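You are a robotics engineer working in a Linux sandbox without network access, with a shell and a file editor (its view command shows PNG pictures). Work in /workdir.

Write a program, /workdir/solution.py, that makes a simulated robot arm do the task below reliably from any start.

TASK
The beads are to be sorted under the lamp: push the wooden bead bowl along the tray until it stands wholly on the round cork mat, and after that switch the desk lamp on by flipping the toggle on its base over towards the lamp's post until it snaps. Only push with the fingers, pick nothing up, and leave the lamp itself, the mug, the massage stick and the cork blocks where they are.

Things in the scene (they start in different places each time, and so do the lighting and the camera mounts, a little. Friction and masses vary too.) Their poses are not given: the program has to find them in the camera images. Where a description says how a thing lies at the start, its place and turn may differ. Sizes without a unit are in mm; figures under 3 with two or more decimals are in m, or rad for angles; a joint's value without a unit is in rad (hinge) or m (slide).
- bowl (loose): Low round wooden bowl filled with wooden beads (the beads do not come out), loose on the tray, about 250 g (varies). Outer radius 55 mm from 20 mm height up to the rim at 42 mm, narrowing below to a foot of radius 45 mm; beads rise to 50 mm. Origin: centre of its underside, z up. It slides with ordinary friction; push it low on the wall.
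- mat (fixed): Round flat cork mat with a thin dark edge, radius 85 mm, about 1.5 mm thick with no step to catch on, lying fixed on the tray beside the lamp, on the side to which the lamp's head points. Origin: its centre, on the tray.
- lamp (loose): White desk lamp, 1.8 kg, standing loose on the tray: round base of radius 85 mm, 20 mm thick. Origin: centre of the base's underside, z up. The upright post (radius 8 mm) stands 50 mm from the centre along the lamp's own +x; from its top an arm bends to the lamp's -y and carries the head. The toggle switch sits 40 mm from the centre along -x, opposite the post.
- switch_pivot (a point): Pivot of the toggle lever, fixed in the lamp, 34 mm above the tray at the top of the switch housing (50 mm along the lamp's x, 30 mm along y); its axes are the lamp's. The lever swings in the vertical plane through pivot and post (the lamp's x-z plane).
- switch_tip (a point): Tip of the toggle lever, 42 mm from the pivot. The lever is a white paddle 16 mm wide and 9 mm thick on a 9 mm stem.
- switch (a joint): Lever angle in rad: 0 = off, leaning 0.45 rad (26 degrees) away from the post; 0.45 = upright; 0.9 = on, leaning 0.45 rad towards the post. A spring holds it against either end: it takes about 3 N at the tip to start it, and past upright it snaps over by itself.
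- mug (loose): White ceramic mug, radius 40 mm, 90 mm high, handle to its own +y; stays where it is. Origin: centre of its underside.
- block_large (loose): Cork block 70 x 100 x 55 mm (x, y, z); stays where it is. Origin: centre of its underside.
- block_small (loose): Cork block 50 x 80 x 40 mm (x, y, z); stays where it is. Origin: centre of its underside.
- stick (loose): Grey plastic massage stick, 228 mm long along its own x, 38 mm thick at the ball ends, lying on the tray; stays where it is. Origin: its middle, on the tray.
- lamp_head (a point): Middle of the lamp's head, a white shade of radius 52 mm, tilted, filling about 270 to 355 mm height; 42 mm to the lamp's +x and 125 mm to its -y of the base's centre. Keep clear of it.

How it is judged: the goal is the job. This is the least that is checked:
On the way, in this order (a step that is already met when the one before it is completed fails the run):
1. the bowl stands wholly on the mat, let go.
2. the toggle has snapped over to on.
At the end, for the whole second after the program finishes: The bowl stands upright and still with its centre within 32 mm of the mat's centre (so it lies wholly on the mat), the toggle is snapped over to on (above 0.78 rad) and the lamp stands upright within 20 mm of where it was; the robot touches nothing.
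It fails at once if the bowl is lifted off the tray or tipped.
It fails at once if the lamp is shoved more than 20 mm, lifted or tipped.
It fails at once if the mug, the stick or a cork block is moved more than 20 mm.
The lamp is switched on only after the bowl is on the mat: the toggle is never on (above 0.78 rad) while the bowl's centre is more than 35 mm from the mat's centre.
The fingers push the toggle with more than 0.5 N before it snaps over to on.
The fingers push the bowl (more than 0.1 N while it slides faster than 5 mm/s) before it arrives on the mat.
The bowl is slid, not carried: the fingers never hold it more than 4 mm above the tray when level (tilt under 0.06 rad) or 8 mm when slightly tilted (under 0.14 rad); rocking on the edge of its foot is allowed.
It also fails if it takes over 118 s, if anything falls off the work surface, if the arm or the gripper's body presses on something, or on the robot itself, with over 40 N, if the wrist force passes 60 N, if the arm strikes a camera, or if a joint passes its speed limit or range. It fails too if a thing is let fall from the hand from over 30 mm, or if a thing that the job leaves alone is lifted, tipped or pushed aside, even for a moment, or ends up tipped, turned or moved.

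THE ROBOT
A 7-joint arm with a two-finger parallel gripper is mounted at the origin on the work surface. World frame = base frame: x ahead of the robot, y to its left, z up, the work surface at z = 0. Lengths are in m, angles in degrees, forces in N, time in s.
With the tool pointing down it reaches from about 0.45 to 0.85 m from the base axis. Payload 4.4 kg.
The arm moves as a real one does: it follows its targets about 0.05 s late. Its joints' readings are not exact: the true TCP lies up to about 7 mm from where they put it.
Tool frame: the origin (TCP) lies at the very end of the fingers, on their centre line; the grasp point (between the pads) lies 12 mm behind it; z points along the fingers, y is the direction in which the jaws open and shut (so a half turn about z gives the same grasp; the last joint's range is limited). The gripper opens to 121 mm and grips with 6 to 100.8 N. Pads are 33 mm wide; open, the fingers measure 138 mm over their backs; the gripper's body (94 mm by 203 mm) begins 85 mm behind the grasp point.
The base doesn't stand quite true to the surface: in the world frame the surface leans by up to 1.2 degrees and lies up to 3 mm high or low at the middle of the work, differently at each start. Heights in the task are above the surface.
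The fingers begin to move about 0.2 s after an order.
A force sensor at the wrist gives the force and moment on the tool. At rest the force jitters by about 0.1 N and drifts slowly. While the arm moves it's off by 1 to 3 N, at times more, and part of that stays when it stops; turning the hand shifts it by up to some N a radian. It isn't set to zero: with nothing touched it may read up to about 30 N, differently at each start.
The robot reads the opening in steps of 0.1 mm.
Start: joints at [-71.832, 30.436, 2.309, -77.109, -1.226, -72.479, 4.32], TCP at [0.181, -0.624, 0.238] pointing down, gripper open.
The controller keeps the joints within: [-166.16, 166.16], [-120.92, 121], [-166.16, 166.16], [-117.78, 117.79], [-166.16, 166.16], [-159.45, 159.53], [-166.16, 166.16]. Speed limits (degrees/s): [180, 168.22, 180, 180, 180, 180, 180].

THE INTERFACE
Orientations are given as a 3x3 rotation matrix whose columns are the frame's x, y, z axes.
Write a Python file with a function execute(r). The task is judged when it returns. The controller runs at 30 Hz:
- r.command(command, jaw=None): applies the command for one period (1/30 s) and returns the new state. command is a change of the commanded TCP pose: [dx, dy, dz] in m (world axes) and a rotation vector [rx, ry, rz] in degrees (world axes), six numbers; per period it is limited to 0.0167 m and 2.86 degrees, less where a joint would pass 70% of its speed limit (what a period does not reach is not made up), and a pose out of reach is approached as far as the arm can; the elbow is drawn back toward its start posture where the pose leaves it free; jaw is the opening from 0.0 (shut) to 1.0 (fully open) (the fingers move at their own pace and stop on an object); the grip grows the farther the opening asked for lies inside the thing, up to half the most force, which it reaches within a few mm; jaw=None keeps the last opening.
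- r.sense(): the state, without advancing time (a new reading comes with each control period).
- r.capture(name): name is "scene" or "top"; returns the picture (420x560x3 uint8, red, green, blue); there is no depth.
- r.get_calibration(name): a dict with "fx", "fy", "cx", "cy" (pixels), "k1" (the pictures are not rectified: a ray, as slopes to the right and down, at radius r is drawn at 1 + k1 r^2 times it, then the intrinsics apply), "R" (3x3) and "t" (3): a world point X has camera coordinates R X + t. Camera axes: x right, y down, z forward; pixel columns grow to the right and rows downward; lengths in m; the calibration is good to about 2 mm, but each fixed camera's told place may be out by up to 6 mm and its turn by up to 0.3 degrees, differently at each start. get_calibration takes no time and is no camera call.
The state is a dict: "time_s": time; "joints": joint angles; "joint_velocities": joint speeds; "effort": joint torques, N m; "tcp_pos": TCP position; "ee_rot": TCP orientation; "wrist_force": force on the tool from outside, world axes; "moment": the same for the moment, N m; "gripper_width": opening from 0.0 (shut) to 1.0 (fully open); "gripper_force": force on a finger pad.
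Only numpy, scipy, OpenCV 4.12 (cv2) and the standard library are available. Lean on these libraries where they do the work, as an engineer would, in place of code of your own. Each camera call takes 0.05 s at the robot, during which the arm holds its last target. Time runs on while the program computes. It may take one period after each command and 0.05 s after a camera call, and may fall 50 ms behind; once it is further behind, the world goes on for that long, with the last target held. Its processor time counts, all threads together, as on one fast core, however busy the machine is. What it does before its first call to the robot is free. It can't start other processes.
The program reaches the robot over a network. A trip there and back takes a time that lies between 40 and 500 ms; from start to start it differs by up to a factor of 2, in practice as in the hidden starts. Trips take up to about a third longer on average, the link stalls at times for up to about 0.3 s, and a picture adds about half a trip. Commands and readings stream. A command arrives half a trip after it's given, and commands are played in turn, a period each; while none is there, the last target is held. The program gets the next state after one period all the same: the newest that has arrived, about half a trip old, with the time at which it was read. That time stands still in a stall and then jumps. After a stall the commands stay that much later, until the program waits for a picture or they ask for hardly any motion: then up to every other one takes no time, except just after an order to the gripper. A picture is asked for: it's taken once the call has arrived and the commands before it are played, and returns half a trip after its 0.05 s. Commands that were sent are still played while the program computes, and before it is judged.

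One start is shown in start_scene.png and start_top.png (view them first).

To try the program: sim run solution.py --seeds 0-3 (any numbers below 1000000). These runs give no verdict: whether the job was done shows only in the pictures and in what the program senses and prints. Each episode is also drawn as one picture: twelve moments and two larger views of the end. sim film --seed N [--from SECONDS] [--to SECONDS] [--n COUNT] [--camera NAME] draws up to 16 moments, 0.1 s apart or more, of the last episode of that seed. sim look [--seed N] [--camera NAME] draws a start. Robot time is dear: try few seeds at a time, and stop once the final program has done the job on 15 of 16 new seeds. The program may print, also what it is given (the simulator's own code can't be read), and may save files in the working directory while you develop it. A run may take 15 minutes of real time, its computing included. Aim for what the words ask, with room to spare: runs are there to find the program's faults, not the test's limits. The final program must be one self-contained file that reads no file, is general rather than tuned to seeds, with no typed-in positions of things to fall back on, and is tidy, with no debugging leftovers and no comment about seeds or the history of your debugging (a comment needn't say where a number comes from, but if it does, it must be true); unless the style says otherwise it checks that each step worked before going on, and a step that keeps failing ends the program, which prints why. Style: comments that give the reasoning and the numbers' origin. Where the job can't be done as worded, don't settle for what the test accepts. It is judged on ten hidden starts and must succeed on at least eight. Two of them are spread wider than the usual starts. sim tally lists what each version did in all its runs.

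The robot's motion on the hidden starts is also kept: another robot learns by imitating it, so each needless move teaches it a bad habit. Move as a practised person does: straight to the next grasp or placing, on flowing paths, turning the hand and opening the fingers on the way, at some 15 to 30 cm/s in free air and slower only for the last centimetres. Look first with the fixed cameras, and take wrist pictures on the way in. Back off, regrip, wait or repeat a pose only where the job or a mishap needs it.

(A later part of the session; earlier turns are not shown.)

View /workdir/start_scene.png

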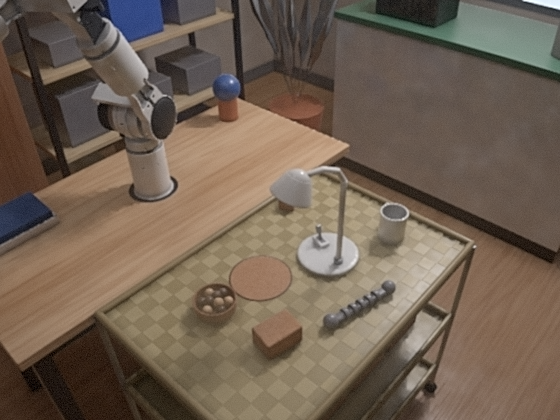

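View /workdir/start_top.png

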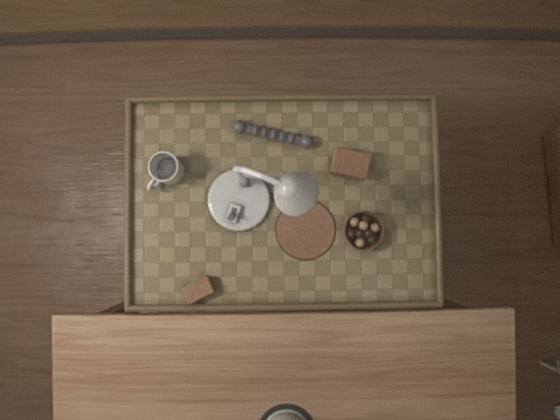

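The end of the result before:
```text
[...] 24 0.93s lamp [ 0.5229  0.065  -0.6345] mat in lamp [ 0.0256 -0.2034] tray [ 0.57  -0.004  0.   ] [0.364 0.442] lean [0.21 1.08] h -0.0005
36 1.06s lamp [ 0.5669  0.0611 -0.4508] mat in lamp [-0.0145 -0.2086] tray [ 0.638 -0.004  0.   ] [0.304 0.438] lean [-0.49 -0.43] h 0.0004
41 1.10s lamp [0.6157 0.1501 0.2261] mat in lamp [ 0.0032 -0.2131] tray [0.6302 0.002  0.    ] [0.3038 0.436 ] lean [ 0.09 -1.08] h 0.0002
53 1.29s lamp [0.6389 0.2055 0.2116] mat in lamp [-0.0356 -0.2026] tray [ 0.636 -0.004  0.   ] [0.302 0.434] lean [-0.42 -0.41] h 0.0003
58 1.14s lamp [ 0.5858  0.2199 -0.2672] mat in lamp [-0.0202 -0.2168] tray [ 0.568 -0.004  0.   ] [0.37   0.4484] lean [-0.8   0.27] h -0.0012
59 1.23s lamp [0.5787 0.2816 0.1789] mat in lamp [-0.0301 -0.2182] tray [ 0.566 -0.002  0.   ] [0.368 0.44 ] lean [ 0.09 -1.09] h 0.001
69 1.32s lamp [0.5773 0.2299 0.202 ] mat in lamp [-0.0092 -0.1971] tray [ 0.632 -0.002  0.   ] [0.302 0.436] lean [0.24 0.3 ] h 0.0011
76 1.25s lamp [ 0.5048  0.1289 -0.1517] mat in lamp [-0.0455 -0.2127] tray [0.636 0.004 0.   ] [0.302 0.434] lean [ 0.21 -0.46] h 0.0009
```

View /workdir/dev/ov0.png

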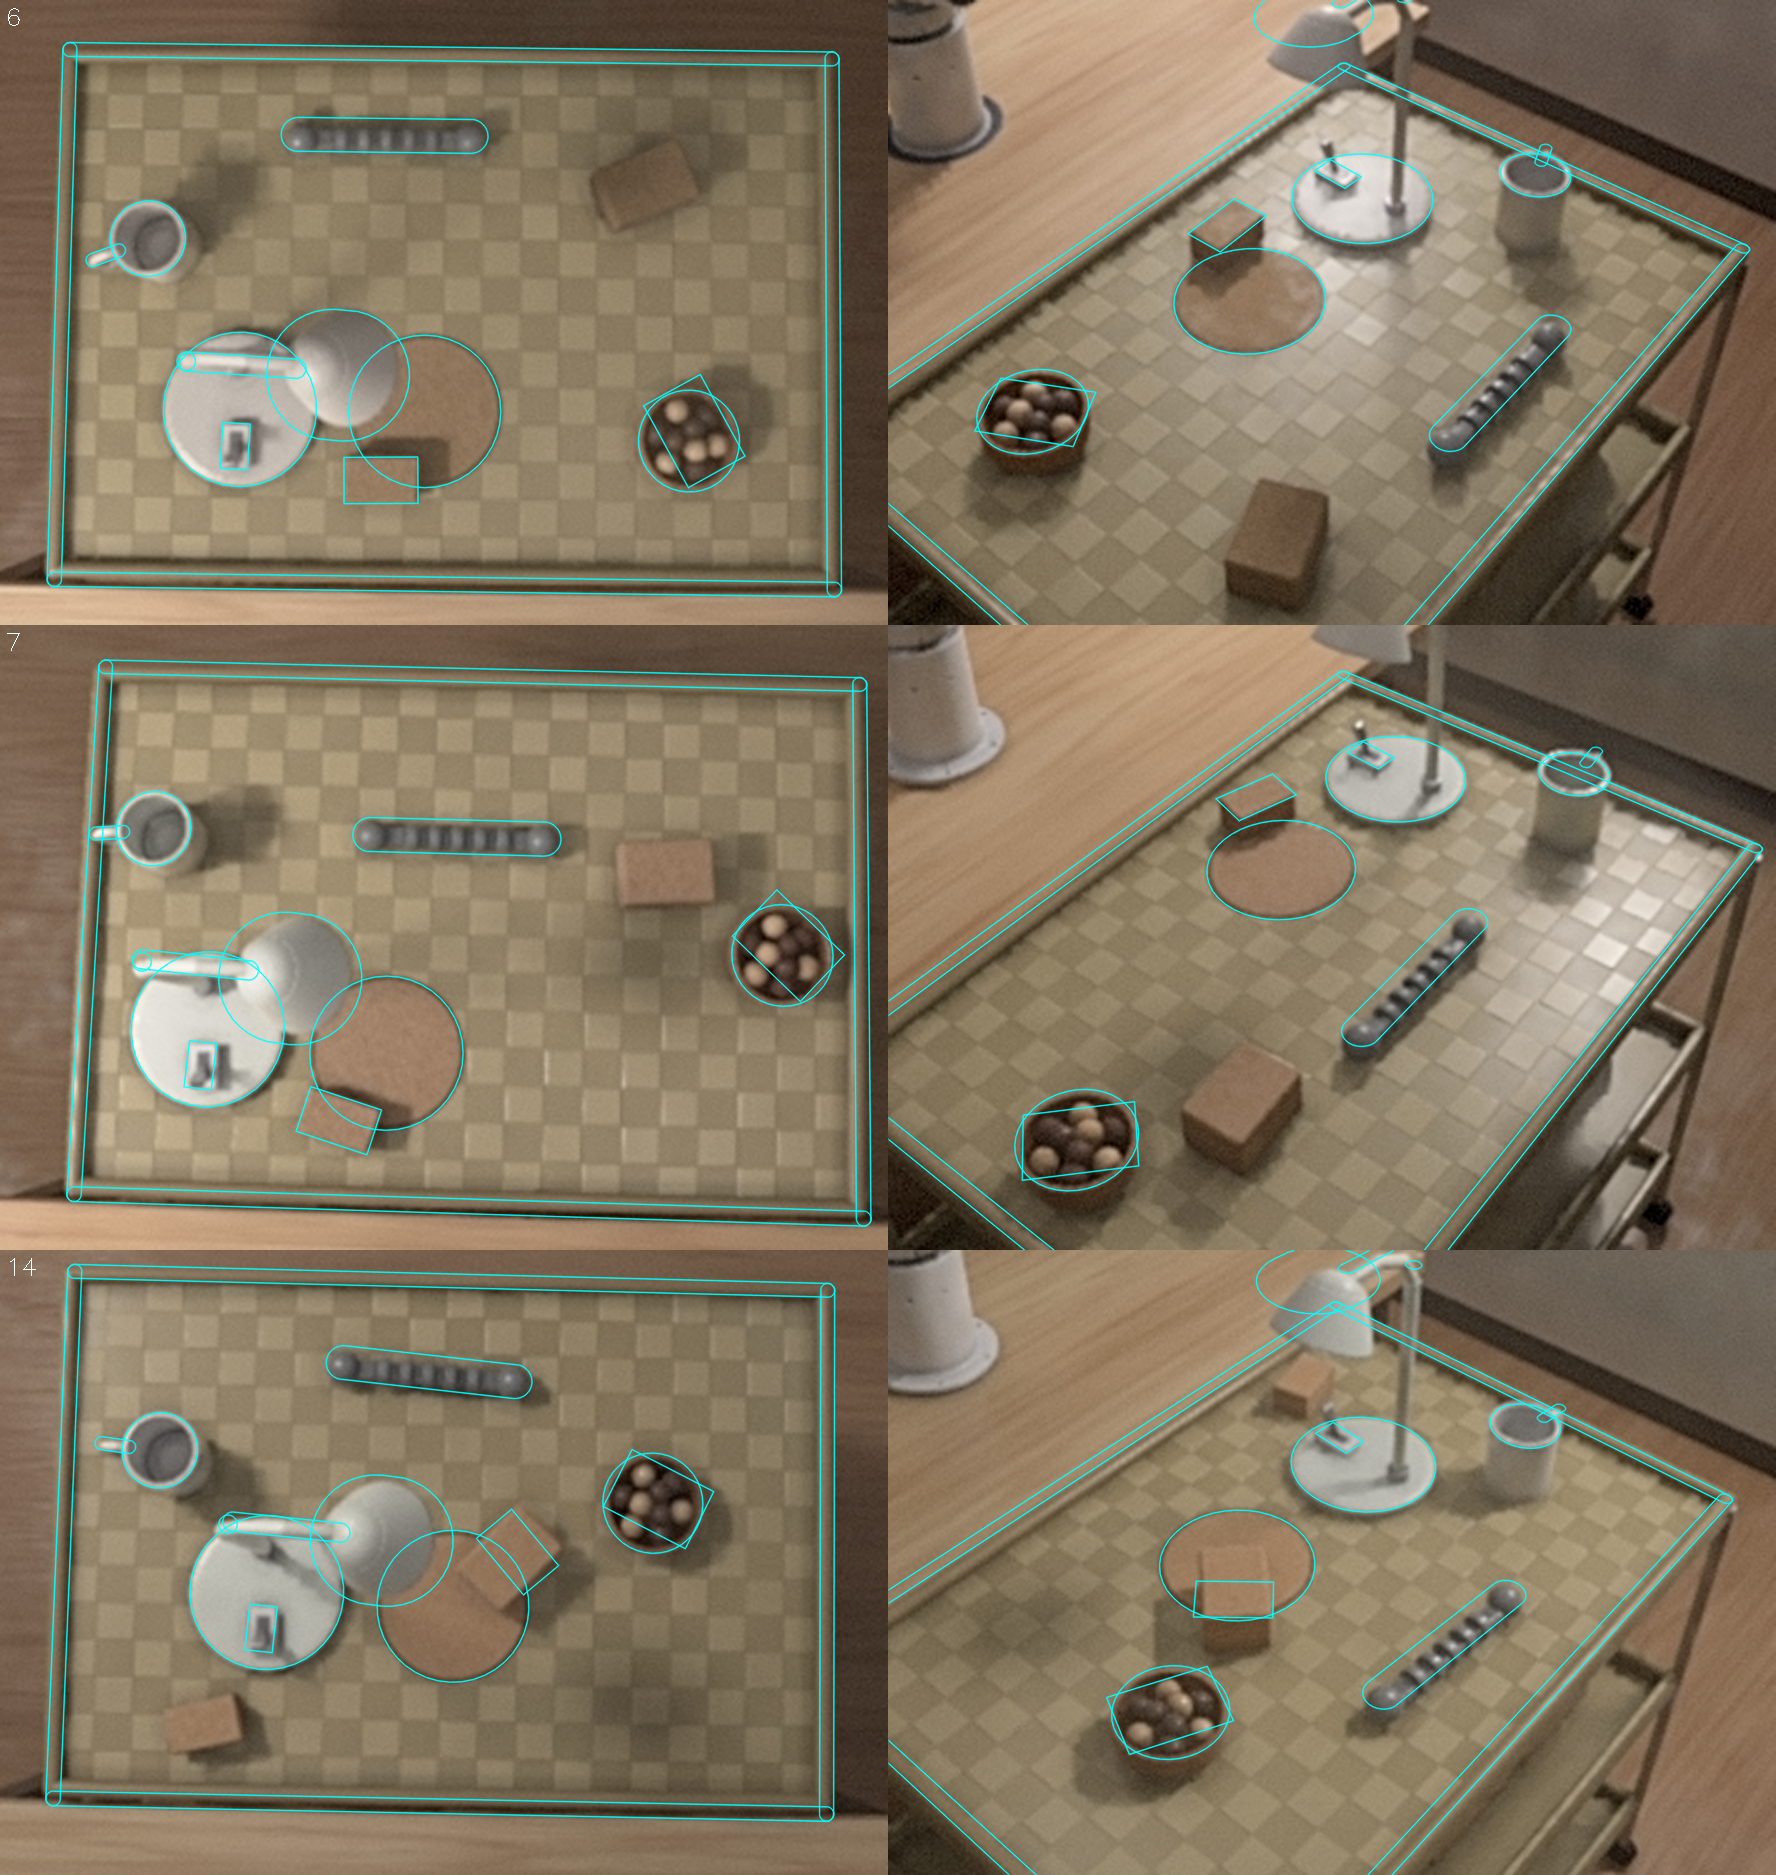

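```bash
cd /workdir; python3 - <<'E'
s=open('dev/p1.py').read()
def rep(a,b):
    global s
    assert a in s,a
    s=s.replace(a,b)
rep("    cork = np.where(on_tray, cork, -1)\n","    free = solid_distance(known, grid(0.015).astype(np.float32)) > 0\n    cork = np.where(on_tray & free, cork, -1)\n")
rep("    olive = lookup(top.colour, top.project(grid(height))) @ (RED + BLUE) < 0.05\n","    colour = lookup(top.colour, top.project(grid(height)))\n    olive = (colour @ (RED + BLUE) < 0.05) & (colour @ (RED + BLUE / 2) < 0.045)\n")
rep("np.ones((3, 3)))\n    contours","np.ones((4, 4)))\n    contours")
rep("np.ones((4, 4)))","np.ones((3, 3)))")
rep("        edges = [(ring(0.085, 0.020, 60), BLUE + LIGHT)]\n","""        points, outward, along = top_edges(SOLIDS["lamp"][1], 5)
        edges = [(ring(0.085, 0.020, 60), BLUE + LIGHT),
                 ((points + (PIVOT_X, 0, 0), outward, along), LIGHT)]
""")
rep("""             (0.047, -0.135, 0, 0.005, 0.054, 0.268, 0.355)],   # shade""","""             (0.042, -0.122, 0, 0.004, 0.040, 0.310, 0.355),    # top of the shade
             (0.042, -0.138, 0, 0, 0.054, 0.268, 0.315)],       # mouth of the shade""")
rep('''SOLIDS["lamp"][-1:]''','''SOLIDS["lamp"][-2:]''')
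rep("ring(0.040, 0.090, 30)","ring(0.041, 0.090, 30)")
open('dev/p1.py','w').write(s)
E
cat > dev/v4.py <<'E'
from tp import *
import p1 as S
from scipy.optimize import least_squares
orig=S.outlines
def noarm(n,e):
    o=orig(n,e); return o[:4] if n=='lamp' else o
S.outlines=noarm
seeds='0 1 2 3 6 7 10 14 17 19 24 29 36 37 39 41 46 53 58 59 69 71 76 77 81 82 91'.split()
acc={};ims=[]
for s in seeds:
    d=pickle.load(open(f'/workdir/dev/data/s{s}.pkl','rb'));views=[S.View(Fake(d),n) for n in('top','scene')]
    sc=S.survey(views);S.adjust(sc,views,['lamp','mat','bowl','mug','block_large','block_small'],(2,2,1.5),np.zeros(15));L=sc.poses['lamp']
    print(s,L,S.place((0,0,-L[2]),sc.poses['mat']-L)[:2],sc.tray_half)
    g=np.arange(-.22,.12,.001);h=np.arange(.12,-.12,-.001)
    for k,z in enumerate((.034,.34,.295)):
        X=S.place(L,S.stack(h[:,None],-g[None]-.1,z));acc.setdefault(k,[]).append(S.lookup(d['top'].astype(np.float32),views[0].project(X)))
    X=S.place(L,S.stack(.046,-g[None]-.1,np.arange(.42,.18,-.001)[:,None]));acc.setdefault(3,[]).append(S.lookup(d['scene'].astype(np.float32),views[1].project(X)))
for k in range(4):
    m=cv2.resize(np.mean(acc[k],0)[...,::-1].astype(np.uint8),None,fx=2.5,fy=2.5)
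    for y in np.arange(-.2,.11,.05): cv2.line(m,(int((.12-y)*2500),0),(int((.12-y)*2500),600),(0,0,255) if abs(y)<1e-6 else (255,128,0),1)
    for x in (np.arange(-.1,.11,.05) if k<3 else np.arange(.2,.41,.05)-.3): cv2.line(m,(0,int((.12-x)*2500)),(850,int((.12-x)*2500)),(0,0,255) if abs(x)<1e-6 else (255,128,0),1)
    ims.append(m)
cv2.imwrite('/workdir/dev/z.png',np.vstack([np.hstack(ims[:2]),np.hstack(ims[2:])]))
E
OPENBLAS_NUM_THREADS=1 python3 dev/v4.py
```

View /workdir/dev/z.png

```text
0 [0.5657 0.2116 0.2349] [-0.0034 -0.1962] [0.298 0.434]
1 [0.6001 0.1475 0.4152] [-0.031  -0.2099] [0.298 0.434]
2 [0.5658 0.1469 0.1021] [-0.013  -0.2009] [0.296 0.434]
3 [0.4842 0.1903 0.3032] [-0.0307 -0.2103] [0.296 0.434]
6 [ 0.5277  0.2251 -0.0232] [ 0.0053 -0.2045] [0.298 0.436]
7 [ 0.5261  0.2839 -0.0026] [-0.0198 -0.1961] [0.298 0.434]
10 [ 0.6941  0.1816 -0.2656] [-0.0119 -0.2187] [0.298 0.432]
14 [ 0.5698  0.1979 -0.0143] [-0.008  -0.2067] [0.3   0.432]
17 [ 0.6016  0.0596 -0.1003] [-0.0214 -0.2137] [0.3   0.434]
19 [0.5502 0.2812 0.1692] [-0.023  -0.2005] [0.298 0.434]
24 [ 0.5189  0.0714 -0.7096] [ 0.0461 -0.2028] [0.3295 0.4475]
29 [ 0.5438  0.0384 -0.1032] [-0.0298 -0.2239] [0.298 0.432]
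36 [ 0.5661  0.0613 -0.4512] [-0.0138 -0.2088] [0.298 0.436]
37 [0.4777 0.251  0.1858] [-0.018  -0.2098] [0.302 0.438]
39 [0.5107 0.2468 0.1861] [-0.0104 -0.1985] [0.296 0.432]
41 [0.6155 0.15   0.2253] [ 0.0035 -0.2133] [0.298 0.434]
46 [0.5312 0.1073 0.    ] [ 0.0076 -0.2188] [0.298 0.432]
53 [0.6385 0.206  0.1811] [-0.0293 -0.2037] [0.296 0.432]
58 [ 0.5856  0.2206 -0.2991] [-0.0129 -0.2182] [0.37  0.438]
59 [0.578  0.2832 0.1749] [-0.0294 -0.219 ] [0.298 0.434]
69 [0.5775 0.23   0.2346] [-0.0158 -0.197 ] [0.298 0.432]
71 [ 0.507   0.2588 -0.0432] [-0.0217 -0.2193] [0.296 0.432]
76 [ 0.5044  0.129  -0.2043] [-0.0344 -0.2152] [0.296 0.434]
77 [0.5239 0.2462 0.2255] [-0.0197 -0.2115] [0.3   0.434]
81 [ 0.5056  0.068  -0.3038] [-0.0282 -0.21  ] [0.296 0.434]
82 [0.5207 0.2499 0.3162] [-0.0131 -0.1956] [0.298 0.434]
91 [ 0.4966  0.1787 -0.1228] [-0.0093 -0.1962] [0.298 0.434]
```

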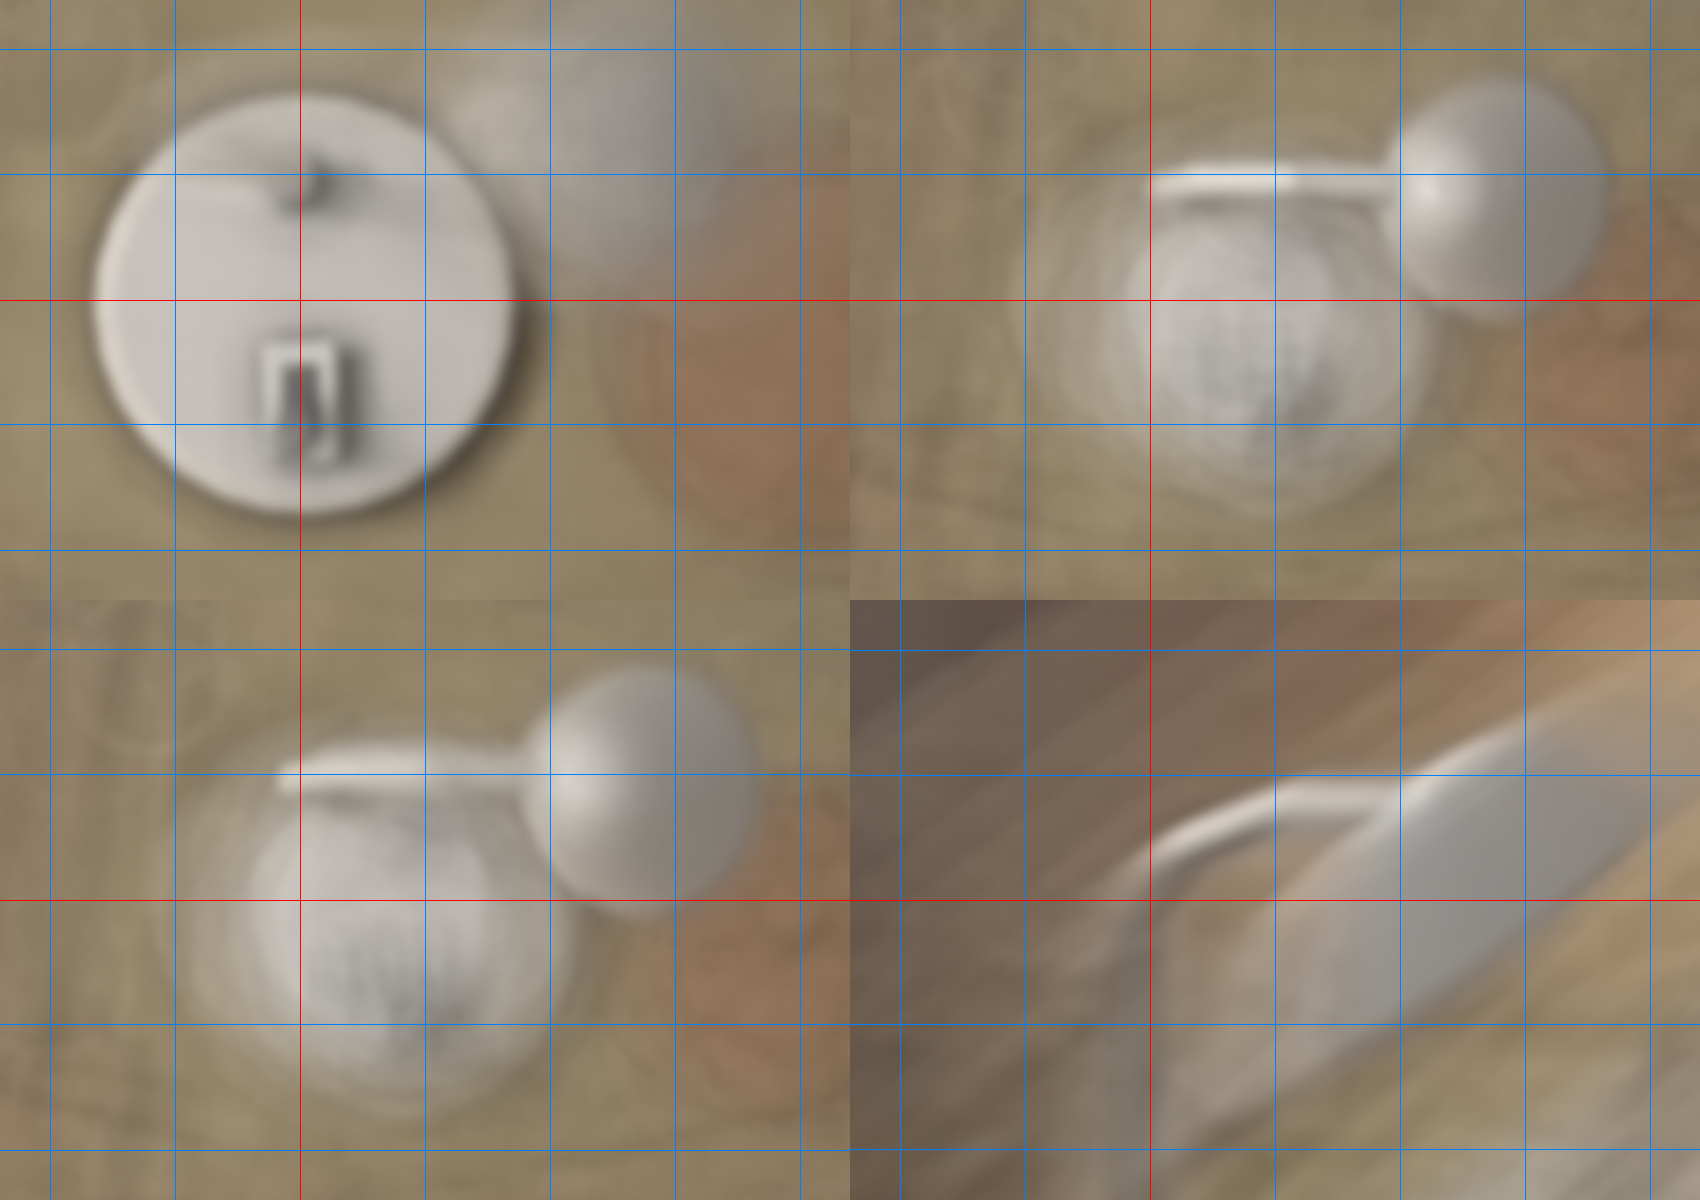

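```bash
cd /workdir; cat > dev/v5.py <<'E'
from tp import *
import p1 as S
np.set_printoptions(linewidth=220)
for s in (24,58,46,59,0,6,7):
    d=pickle.load(open(f'/workdir/dev/data/s{s}.pkl','rb'));v=S.View(Fake(d),'top')
    xs=np.arange(.30,.38,.004)
    c=np.median(S.lookup(v.colour,v.project(S.stack(xs[:,None],np.arange(-.4,.4,.004),.016))),1)
    print(s);print((np.c_[c[:,0],c[:,0]+c[:,1],c[:,2]].T*100).round().astype(int))
E
python3 dev/v5.py
```

```text
24
[[  4   4   4   5   4   4   3   6  10   9   3   2   2   3   3   1   0   0   0   0   0]
 [  4   4   4   4   4   5   5   3  -2  -2   2   2   1  -1  -1   0   1   1   0   0   0]
 [ 10   9  10   8   8  10   3 -29 -68 -64 -27 -15 -19 -30 -33 -20 -12  -9  -4  -1   0]]
58
[[  4   4   4   4   4   4   3   3   3   5   9   7   4   2   2   2   3   2   1   0   0]
 [  1   1   2   1   1   1   2   2   3   0  -3  -2   1   2   1   0  -1  -1  -1  -1   0]
 [ 12  12  13  10   8  11  12   6  -3 -35 -71 -67 -34 -18 -13 -16 -26 -25 -18 -14 -10]]
46
[[  6   6   6   5   5   5   4   4   4   6   9   8   4   2   2   3   2   1   0   0   0]
 [  4   4   4   4   5   5   5   5   6   4   1   1   2   2   1   0  -1   0   0   0   0]
 [ 14  16  17  17  16  16  15  15   8 -20 -50 -52 -26 -15 -16 -22 -26 -16 -12  -8  -4]]
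59
[[  6   6   6   6   6   6   5   5   7  10   8   4   2   2   2   2   1   0   0   0   0]
 [  4   4   4   4   4   5   5   6   5   3   2   2   2   1   0  -2  -1   0   0   0   0]
 [  4   4   3   4   5   4   4  -2 -32 -62 -66 -34 -17 -16 -25 -29 -20 -13  -9  -3   2]]
0
[[ 10  10  10  10  10  10  10   9   8  12  19  11   4   3   2   3   3   1   0   0   0]
 [ 12  11  11  11  12  12  12  12  12  11   2   2   3   2   1  -1  -2   0   1   0   0]
 [  8   8   8   7   8  10   9   9   5 -32 -97 -68 -24 -15 -16 -26 -32 -16  -7  -3   2]]
6
[[  7   7   6   7   7   6   5   7  13  12   5   2   2   3   4   4   1   0  -1  -1   0]
 [  9   9   9   9   9   9   9   7   1  -3   2   3   2   1  -2  -3   0   2   1   1   1]
 [ 25  23  23  21  20  20  18 -10 -53 -65 -23  -3  -5 -20 -43 -50 -26  -4   5   8  11]]
7
[[ 10  10  10   9   9   9   9   8  11  17  11   3   2   2   3   3   0   0   0  -1  -1]
 [  8   8   8   8   8   8   9   9   7  -1   0   3   2   1  -1  -2   0   1   0   0   1]
 [  5   6   7   8   9   6   3  -2 -40 -84 -71 -25 -15 -15 -25 -31 -15  -4   0   4   7]]
```

```bash
cd /workdir; python3 - <<'E'
s=open('dev/p1.py').read()
def rep(a,b):
    global s
    assert a in s,a
    s=s.replace(a,b)
i=s.index("def find_tray");j=s.index("def find_bowl")
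s=s[:i]+'''def find_tray(scene, top):
    """The tray stands square to the robot. Going outwards from the middle of the work, it
    ends at the first line that is red nearly all along: the floor or the table's edge."""
    height = RIM_HEIGHT - RIM_WIDTH / 2     # the rim is a tube, widest at its axis
    colour = lookup(top.colour, top.project(grid(height)))
    redness = np.maximum(colour @ RED, colour @ (RED + BLUE / 2))
    ends = []
    for along, lines in ((GRID_X, redness[:, MIDDLE[1]]), (GRID_Y, redness[MIDDLE[0]].T)):
        beyond = along[np.percentile(lines, 25, axis=1) > 0.045]
        low, high = beyond[beyond < along.mean()], beyond[beyond > along.mean()]
        if len(low) == 0 or len(high) == 0:
            raise Stop("the tray's edges are not to be seen")
        ends.append((low.max() + CELL / 2, high.min() - CELL / 2))
    scene.poses["tray"] = np.r_[np.mean(ends, axis=1), 0]
    scene.tray_half = np.diff(ends)[:, 0] / 2
    floor = (*scene.poses["tray"], *scene.tray_half, 0)
    return plan_distance(floor, GRID_X[:, None], GRID_Y[None, :]) < 0


'''+s[j:]
rep("RED, BLUE, LIGHT =","MIDDLE = slice(50, -50), slice(60, -60)     # the part of the grid within the arm's reach\nRED, BLUE, LIGHT =")
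rep("grid(0.0)[50:-50:4, 60:-60:4]","grid(0.0)[MIDDLE][::4, ::4]")
rep('''LAMP_TUBE = np.array([(0.05, 0, 0.05), (0.05, 0, 0.27),             # post
                      (0.05, -0.030, 0.333), (0.05, -0.085, 0.343)])  # arm''','''LAMP_TUBES = np.array([[(0.050, 0, 0.050), (0.050, 0, 0.270)],     # post, arm, arm
                       [(0.049, -0.022, 0.326), (0.047, -0.052, 0.339)],
                       [(0.046, -0.062, 0.342), (0.044, -0.085, 0.341)]])''')
rep("zip(LAMP_TUBE.reshape(2, 2, 3), (20, 8))","zip(LAMP_TUBES, (20, 5, 4))")
rep("np.linspace(*LAMP_TUBE[2:], 12)","np.linspace(LAMP_TUBES[1, 0], LAMP_TUBES[2, 1], 12)")
rep("(0.050, -0.055, 0, 0.045, 0.008, 0.300, 0.353)","(0.047, -0.050, 0, 0.050, 0.010, 0.300, 0.353)")
rep("(0.042, -0.138, 0, 0, 0.054,","(0.042, -0.136, 0, 0, 0.053,")
rep('''            change = x[15:].reshape(-1, 3)
''','''            change, now = x[15:].reshape(-1, 3), errors + x[:15]
''')
rep("frames(x)[2])]","frames(now)[2])]");rep("[x[:15] / spread,","[now / spread,")
rep('''        x = least_squares(residuals, np.r_[errors, np.zeros(start.size)],
                          x_scale="jac", max_nfev=4).x
        errors = x[:15]
''','''        x = least_squares(residuals, np.zeros(15 + start.size), max_nfev=3).x
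        errors = errors + x[:15]
''')
rep("names, (4, 2), np.zeros(15))","names, (4, 3, 2), np.zeros(15))")
rep("ring(MAT_RADIUS, 0.001, 60)","ring(MAT_RADIUS - 0.0005, 0.001, 60)")
open('dev/p1.py','w').write(s)
E
export OPENBLAS_NUM_THREADS=1; python3 dev/tp.py p1 6 7 14 0 1 2 24 71 76 ;  python3 dev/tp.py p1 6 7 14 37 39 71 77 82 91 29 46 81 24 36 41 53 58 59 69 76
```

View /workdir/dev/ov0.png

View /workdir/dev/ov2.png

```text
6 1.16s lamp [ 0.5283  0.2243 -0.0103] mat in lamp [ 0.003  -0.2049] tray [ 0.638 -0.01   0.   ] [0.296 0.428] lean [-0.03 -0.05] h 0.0
     lamp -0.01±0.31(0.45) mat -0.02±0.32(0.31) bowl -0.07±0.41(0.95) mug 0.14±0.22(0.93) block_large -0.36±0.62(0.34) block_small -0.24±0.49(0.63)
     lamp -0.14±0.67(0.45) mat -0.08±0.26(0.38) bowl -0.10±0.25(0.97) mug 0.47±0.60(1.00) block_large -0.43±0.60(0.94) block_small -0.24±0.45(0.87)
7 1.29s lamp [0.5264 0.2837 0.0132] mat in lamp [-0.0223 -0.1967] tray [ 0.638 -0.002  0.   ] [0.296 0.436] lean [0.28 0.71] h 0.001
     lamp 0.09±0.44(0.46) mat 0.07±0.27(0.52) bowl -0.15±0.38(0.97) mug 0.14±0.23(0.97) block_large 0.13±0.45(0.77) block_small -0.26±0.60(0.68)
     lamp 0.12±0.44(0.62) mat -0.18±0.34(0.57) bowl -0.16±0.27(0.97) mug 0.52±0.66(0.99) block_large 0.08±0.47(0.77) block_small 0.03±0.64(0.77)
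14 1.23s lamp [0.5701 0.1978 0.0046] mat in lamp [-0.0117 -0.2067] tray [0.638 0.004 0.   ] [0.296 0.434] lean [ 0.2  -0.42] h 0.001
     lamp 0.02±0.36(0.46) mat -0.11±0.23(0.45) bowl -0.11±0.43(0.97) mug 0.13±0.22(1.00) block_large -0.30±0.53(0.67) block_small -0.03±0.39(0.70)
     lamp 0.14±0.52(0.62) mat -0.06±0.27(0.53) bowl -0.01±0.21(0.98) mug 0.34±0.61(0.88) block_large -0.12±0.43(0.67) block_small 0.06±0.18(0.29)
0 1.30s lamp [0.566  0.2113 0.2495] mat in lamp [-0.0065 -0.1964] tray [0.64  0.002 0.   ] [0.298 0.436] lean [-0.29  0.45] h 0.0012
     lamp 0.02±0.29(0.45) mat -0.09±0.27(0.63) bowl -0.15±0.35(1.00) mug 0.17±0.34(0.70) block_large 0.30±0.54(0.71) block_small -0.10±0.54(0.68)
     lamp 0.10±0.45(0.56) mat -0.16±0.37(0.68) bowl -0.02±0.22(1.00) mug 0.03±0.28(0.61) block_large -0.09±0.43(0.95) block_small -0.03±0.75(0.86)
1 1.16s lamp [0.6009 0.1469 0.4491] mat in lamp [-0.0384 -0.2085] tray [0.638 0.004 0.   ] [0.296 0.434] lean [-0.81  0.12] h -0.0012
     lamp -0.06±0.35(0.59) mat -0.12±0.28(0.71) bowl -0.09±0.28(0.96) mug 0.18±0.25(0.98) block_large -0.09±0.29(0.70) block_small -0.08±0.37(0.77)
     lamp 0.28±0.60(0.52) mat -0.01±0.25(0.88) bowl -0.16±0.44(0.94) mug 0.37±0.60(0.81) block_large -0.00±0.40(0.72) block_small 0.19±0.36(0.67)
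2 1.09s lamp [0.5662 0.1464 0.1064] mat in lamp [-0.0138 -0.201 ] tray [0.644 0.002 0.   ] [0.294 0.436] lean [0.17 0.61] h 0.001
     lamp 0.09±0.43(0.52) mat -0.10±0.31(0.68) bowl -0.00±0.41(1.00) mug 0.23±0.28(0.99) block_large 0.04±0.25(0.62) block_small -0.05±0.27(0.70)
     lamp 0.12±0.51(0.65) mat -0.07±0.29(0.91) bowl -0.10±0.33(0.94) mug 0.14±0.46(0.70) block_large 0.06±0.39(0.68) block_small 0.03±0.16(0.38)
24 1.00s lamp [ 0.5186  0.0713 -0.3836] mat in lamp [-0.0208 -0.2074] tray [ 0.634 -0.004  0.   ] [0.296 0.426] lean [0.26 0.37] h -0.0014
     lamp -0.14±0.36(0.56) mat -0.04±0.32(0.36) bowl 0.02±0.43(0.96) mug 0.20±0.27(0.86) block_large -0.13±0.53(0.69) block_small -0.08±0.41(0.65)
     lamp 0.04±0.56(0.67) mat -0.10±0.25(0.58) bowl -0.07±0.44(1.00) mug 0.05±0.22(0.96) block_large -0.20±0.47(0.75) block_small -0.26±0.51(0.74)
71 1.13s lamp [0.5138 0.2543 0.0034] mat in lamp [-0.0375 -0.2135] tray [0.638 0.    0.   ] [0.296 0.434] lean [0.06 0.36] h -0.0005
     lamp 0.25±0.83(0.16) mat -0.14±0.45(0.34) bowl 0.01±0.34(0.83) mug 0.34±0.49(0.91) block_large 0.11±0.58(0.54) block_small -0.44±0.85(0.50)
     lamp 0.01±0.52(0.61) mat -0.21±0.41(0.60) bowl -0.16±0.38(0.98) mug 0.01±0.20(0.96) block_large 0.37±0.68(0.65) block_small 0.01±0.62(0.85)
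76 1.18s lamp [ 0.5055  0.1283 -0.1888] mat in lamp [-0.0374 -0.2148] tray [ 0.632 -0.006  0.   ] [0.286 0.424] lean [ 0.13 -0.48] h 0.0007
     lamp -0.10±0.40(0.48) mat -0.06±0.27(0.43) bowl -0.20±0.43(0.99) mug 0.16±0.26(0.98) block_large 0.09±0.57(0.65) block_small -0.03±0.35(0.68)
     lamp 0.19±0.50(0.59) mat -0.07±0.24(0.63) bowl -0.08±0.29(0.94) mug 0.39±0.64(0.87) block_large -0.08±0.61(0.59) block_small 0.09±0.45(0.34)
6 1.19s lamp [ 0.5283  0.2243 -0.0103] mat in lamp [ 0.003  -0.2049] tray [ 0.638 -0.01   0.   ] [0.296 0.428] lean [-0.03 -0.05] h 0.0
7 1.18s lamp [0.5264 0.2837 0.0132] mat in lamp [-0.0223 -0.1967] tray [ 0.638 -0.002  0.   ] [0.296 0.436] lean [0.28 0.71] h 0.001
14 1.06s lamp [0.5701 0.1978 0.0046] mat in lamp [-0.0117 -0.2067] tray [0.638 0.004 0.   ] [0.296 0.434] lean [ 0.2  -0.42] h 0.001
37 1.33s lamp [0.4783 0.251  0.2066] mat in lamp [-0.0227 -0.2097] tray [0.644 0.004 0.   ] [0.298 0.438] lean [-0.48 -1.34] h -0.0007
39 1.29s lamp [0.5109 0.2466 0.2098] mat in lamp [-0.0149 -0.1987] tray [0.642 0.    0.   ] [0.296 0.434] lean [0.41 0.46] h 0.0001
71 1.22s lamp [0.5138 0.2543 0.0034] mat in lamp [-0.0375 -0.2135] tray [0.638 0.    0.   ] [0.296 0.434] lean [0.06 0.36] h -0.0005
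77 1.21s lamp [0.5246 0.2457 0.2582] mat in lamp [-0.0267 -0.2106] tray [0.638 0.002 0.   ] [0.296 0.436] lean [-0.51 -0.57] h -0.001
82 1.25s lamp [0.5214 0.2499 0.3793] mat in lamp [-0.0256 -0.1945] tray [ 0.634 -0.012  0.   ] [0.296 0.426] lean [-0.37  0.62] h -0.0002
91 1.24s lamp [ 0.4971  0.1784 -0.1162] mat in lamp [-0.0105 -0.1966] tray [0.636 0.002 0.   ] [0.294 0.436] lean [-0.05 -0.89] h -0.0001
29 1.10s lamp [ 0.5443  0.0384 -0.0895] mat in lamp [-0.0328 -0.2235] tray [ 0.642 -0.002  0.   ] [0.296 0.436] lean [-0.2  -1.01] h -0.0009
46 1.06s lamp [0.5317 0.1073 0.0251] mat in lamp [ 0.002  -0.2192] tray [ 0.642 -0.002  0.   ] [0.296 0.436] lean [-0.02 -0.69] h 0.0001
81 1.10s lamp [ 0.5059  0.0675 -0.3048] mat in lamp [-0.0277 -0.2095] tray [ 0.634 -0.008  0.   ] [0.296 0.426] lean [ 0.85 -0.88] h -0.0006
24 1.11s lamp [ 0.5186  0.0713 -0.3836] mat in lamp [-0.0208 -0.2074] tray [ 0.634 -0.004  0.   ] [0.296 0.426] lean [0.26 0.37] h -0.0014
36 1.13s lamp [ 0.5665  0.0612 -0.4268] mat in lamp [-0.0188 -0.2084] tray [0.638 0.002 0.   ] [0.296 0.436] lean [-0.71 -0.39] h 0.0005
41 1.28s lamp [0.6162 0.15   0.2704] mat in lamp [-0.006  -0.2134] tray [ 0.634 -0.004  0.   ] [0.296 0.426] lean [ 0.09 -1.14] h 0.0004
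53 1.29s lamp [0.6393 0.2057 0.2347] mat in lamp [-0.0401 -0.2024] tray [ 0.64  -0.008  0.   ] [0.294 0.426] lean [-0.67 -0.47] h 0.0005
58 1.25s lamp [ 0.5861  0.2203 -0.2958] mat in lamp [-0.0135 -0.2181] tray [ 0.642 -0.004  0.   ] [0.296 0.434] lean [-0.91  0.24] h -0.0006
59 1.27s lamp [0.5786 0.2829 0.2016] mat in lamp [-0.0352 -0.2183] tray [ 0.634 -0.002  0.   ] [0.296 0.436] lean [-0.07 -1.09] h 0.0005
69 1.23s lamp [0.5775 0.2299 0.2434] mat in lamp [-0.0177 -0.1969] tray [ 0.638 -0.01   0.   ] [0.296 0.424] lean [0.24 0.49] h 0.0011
76 1.24s lamp [ 0.5055  0.1283 -0.1888] mat in lamp [-0.0374 -0.2148] tray [ 0.632 -0.006  0.   ] [0.286 0.424] lean [ 0.13 -0.48] h 0.0007
```

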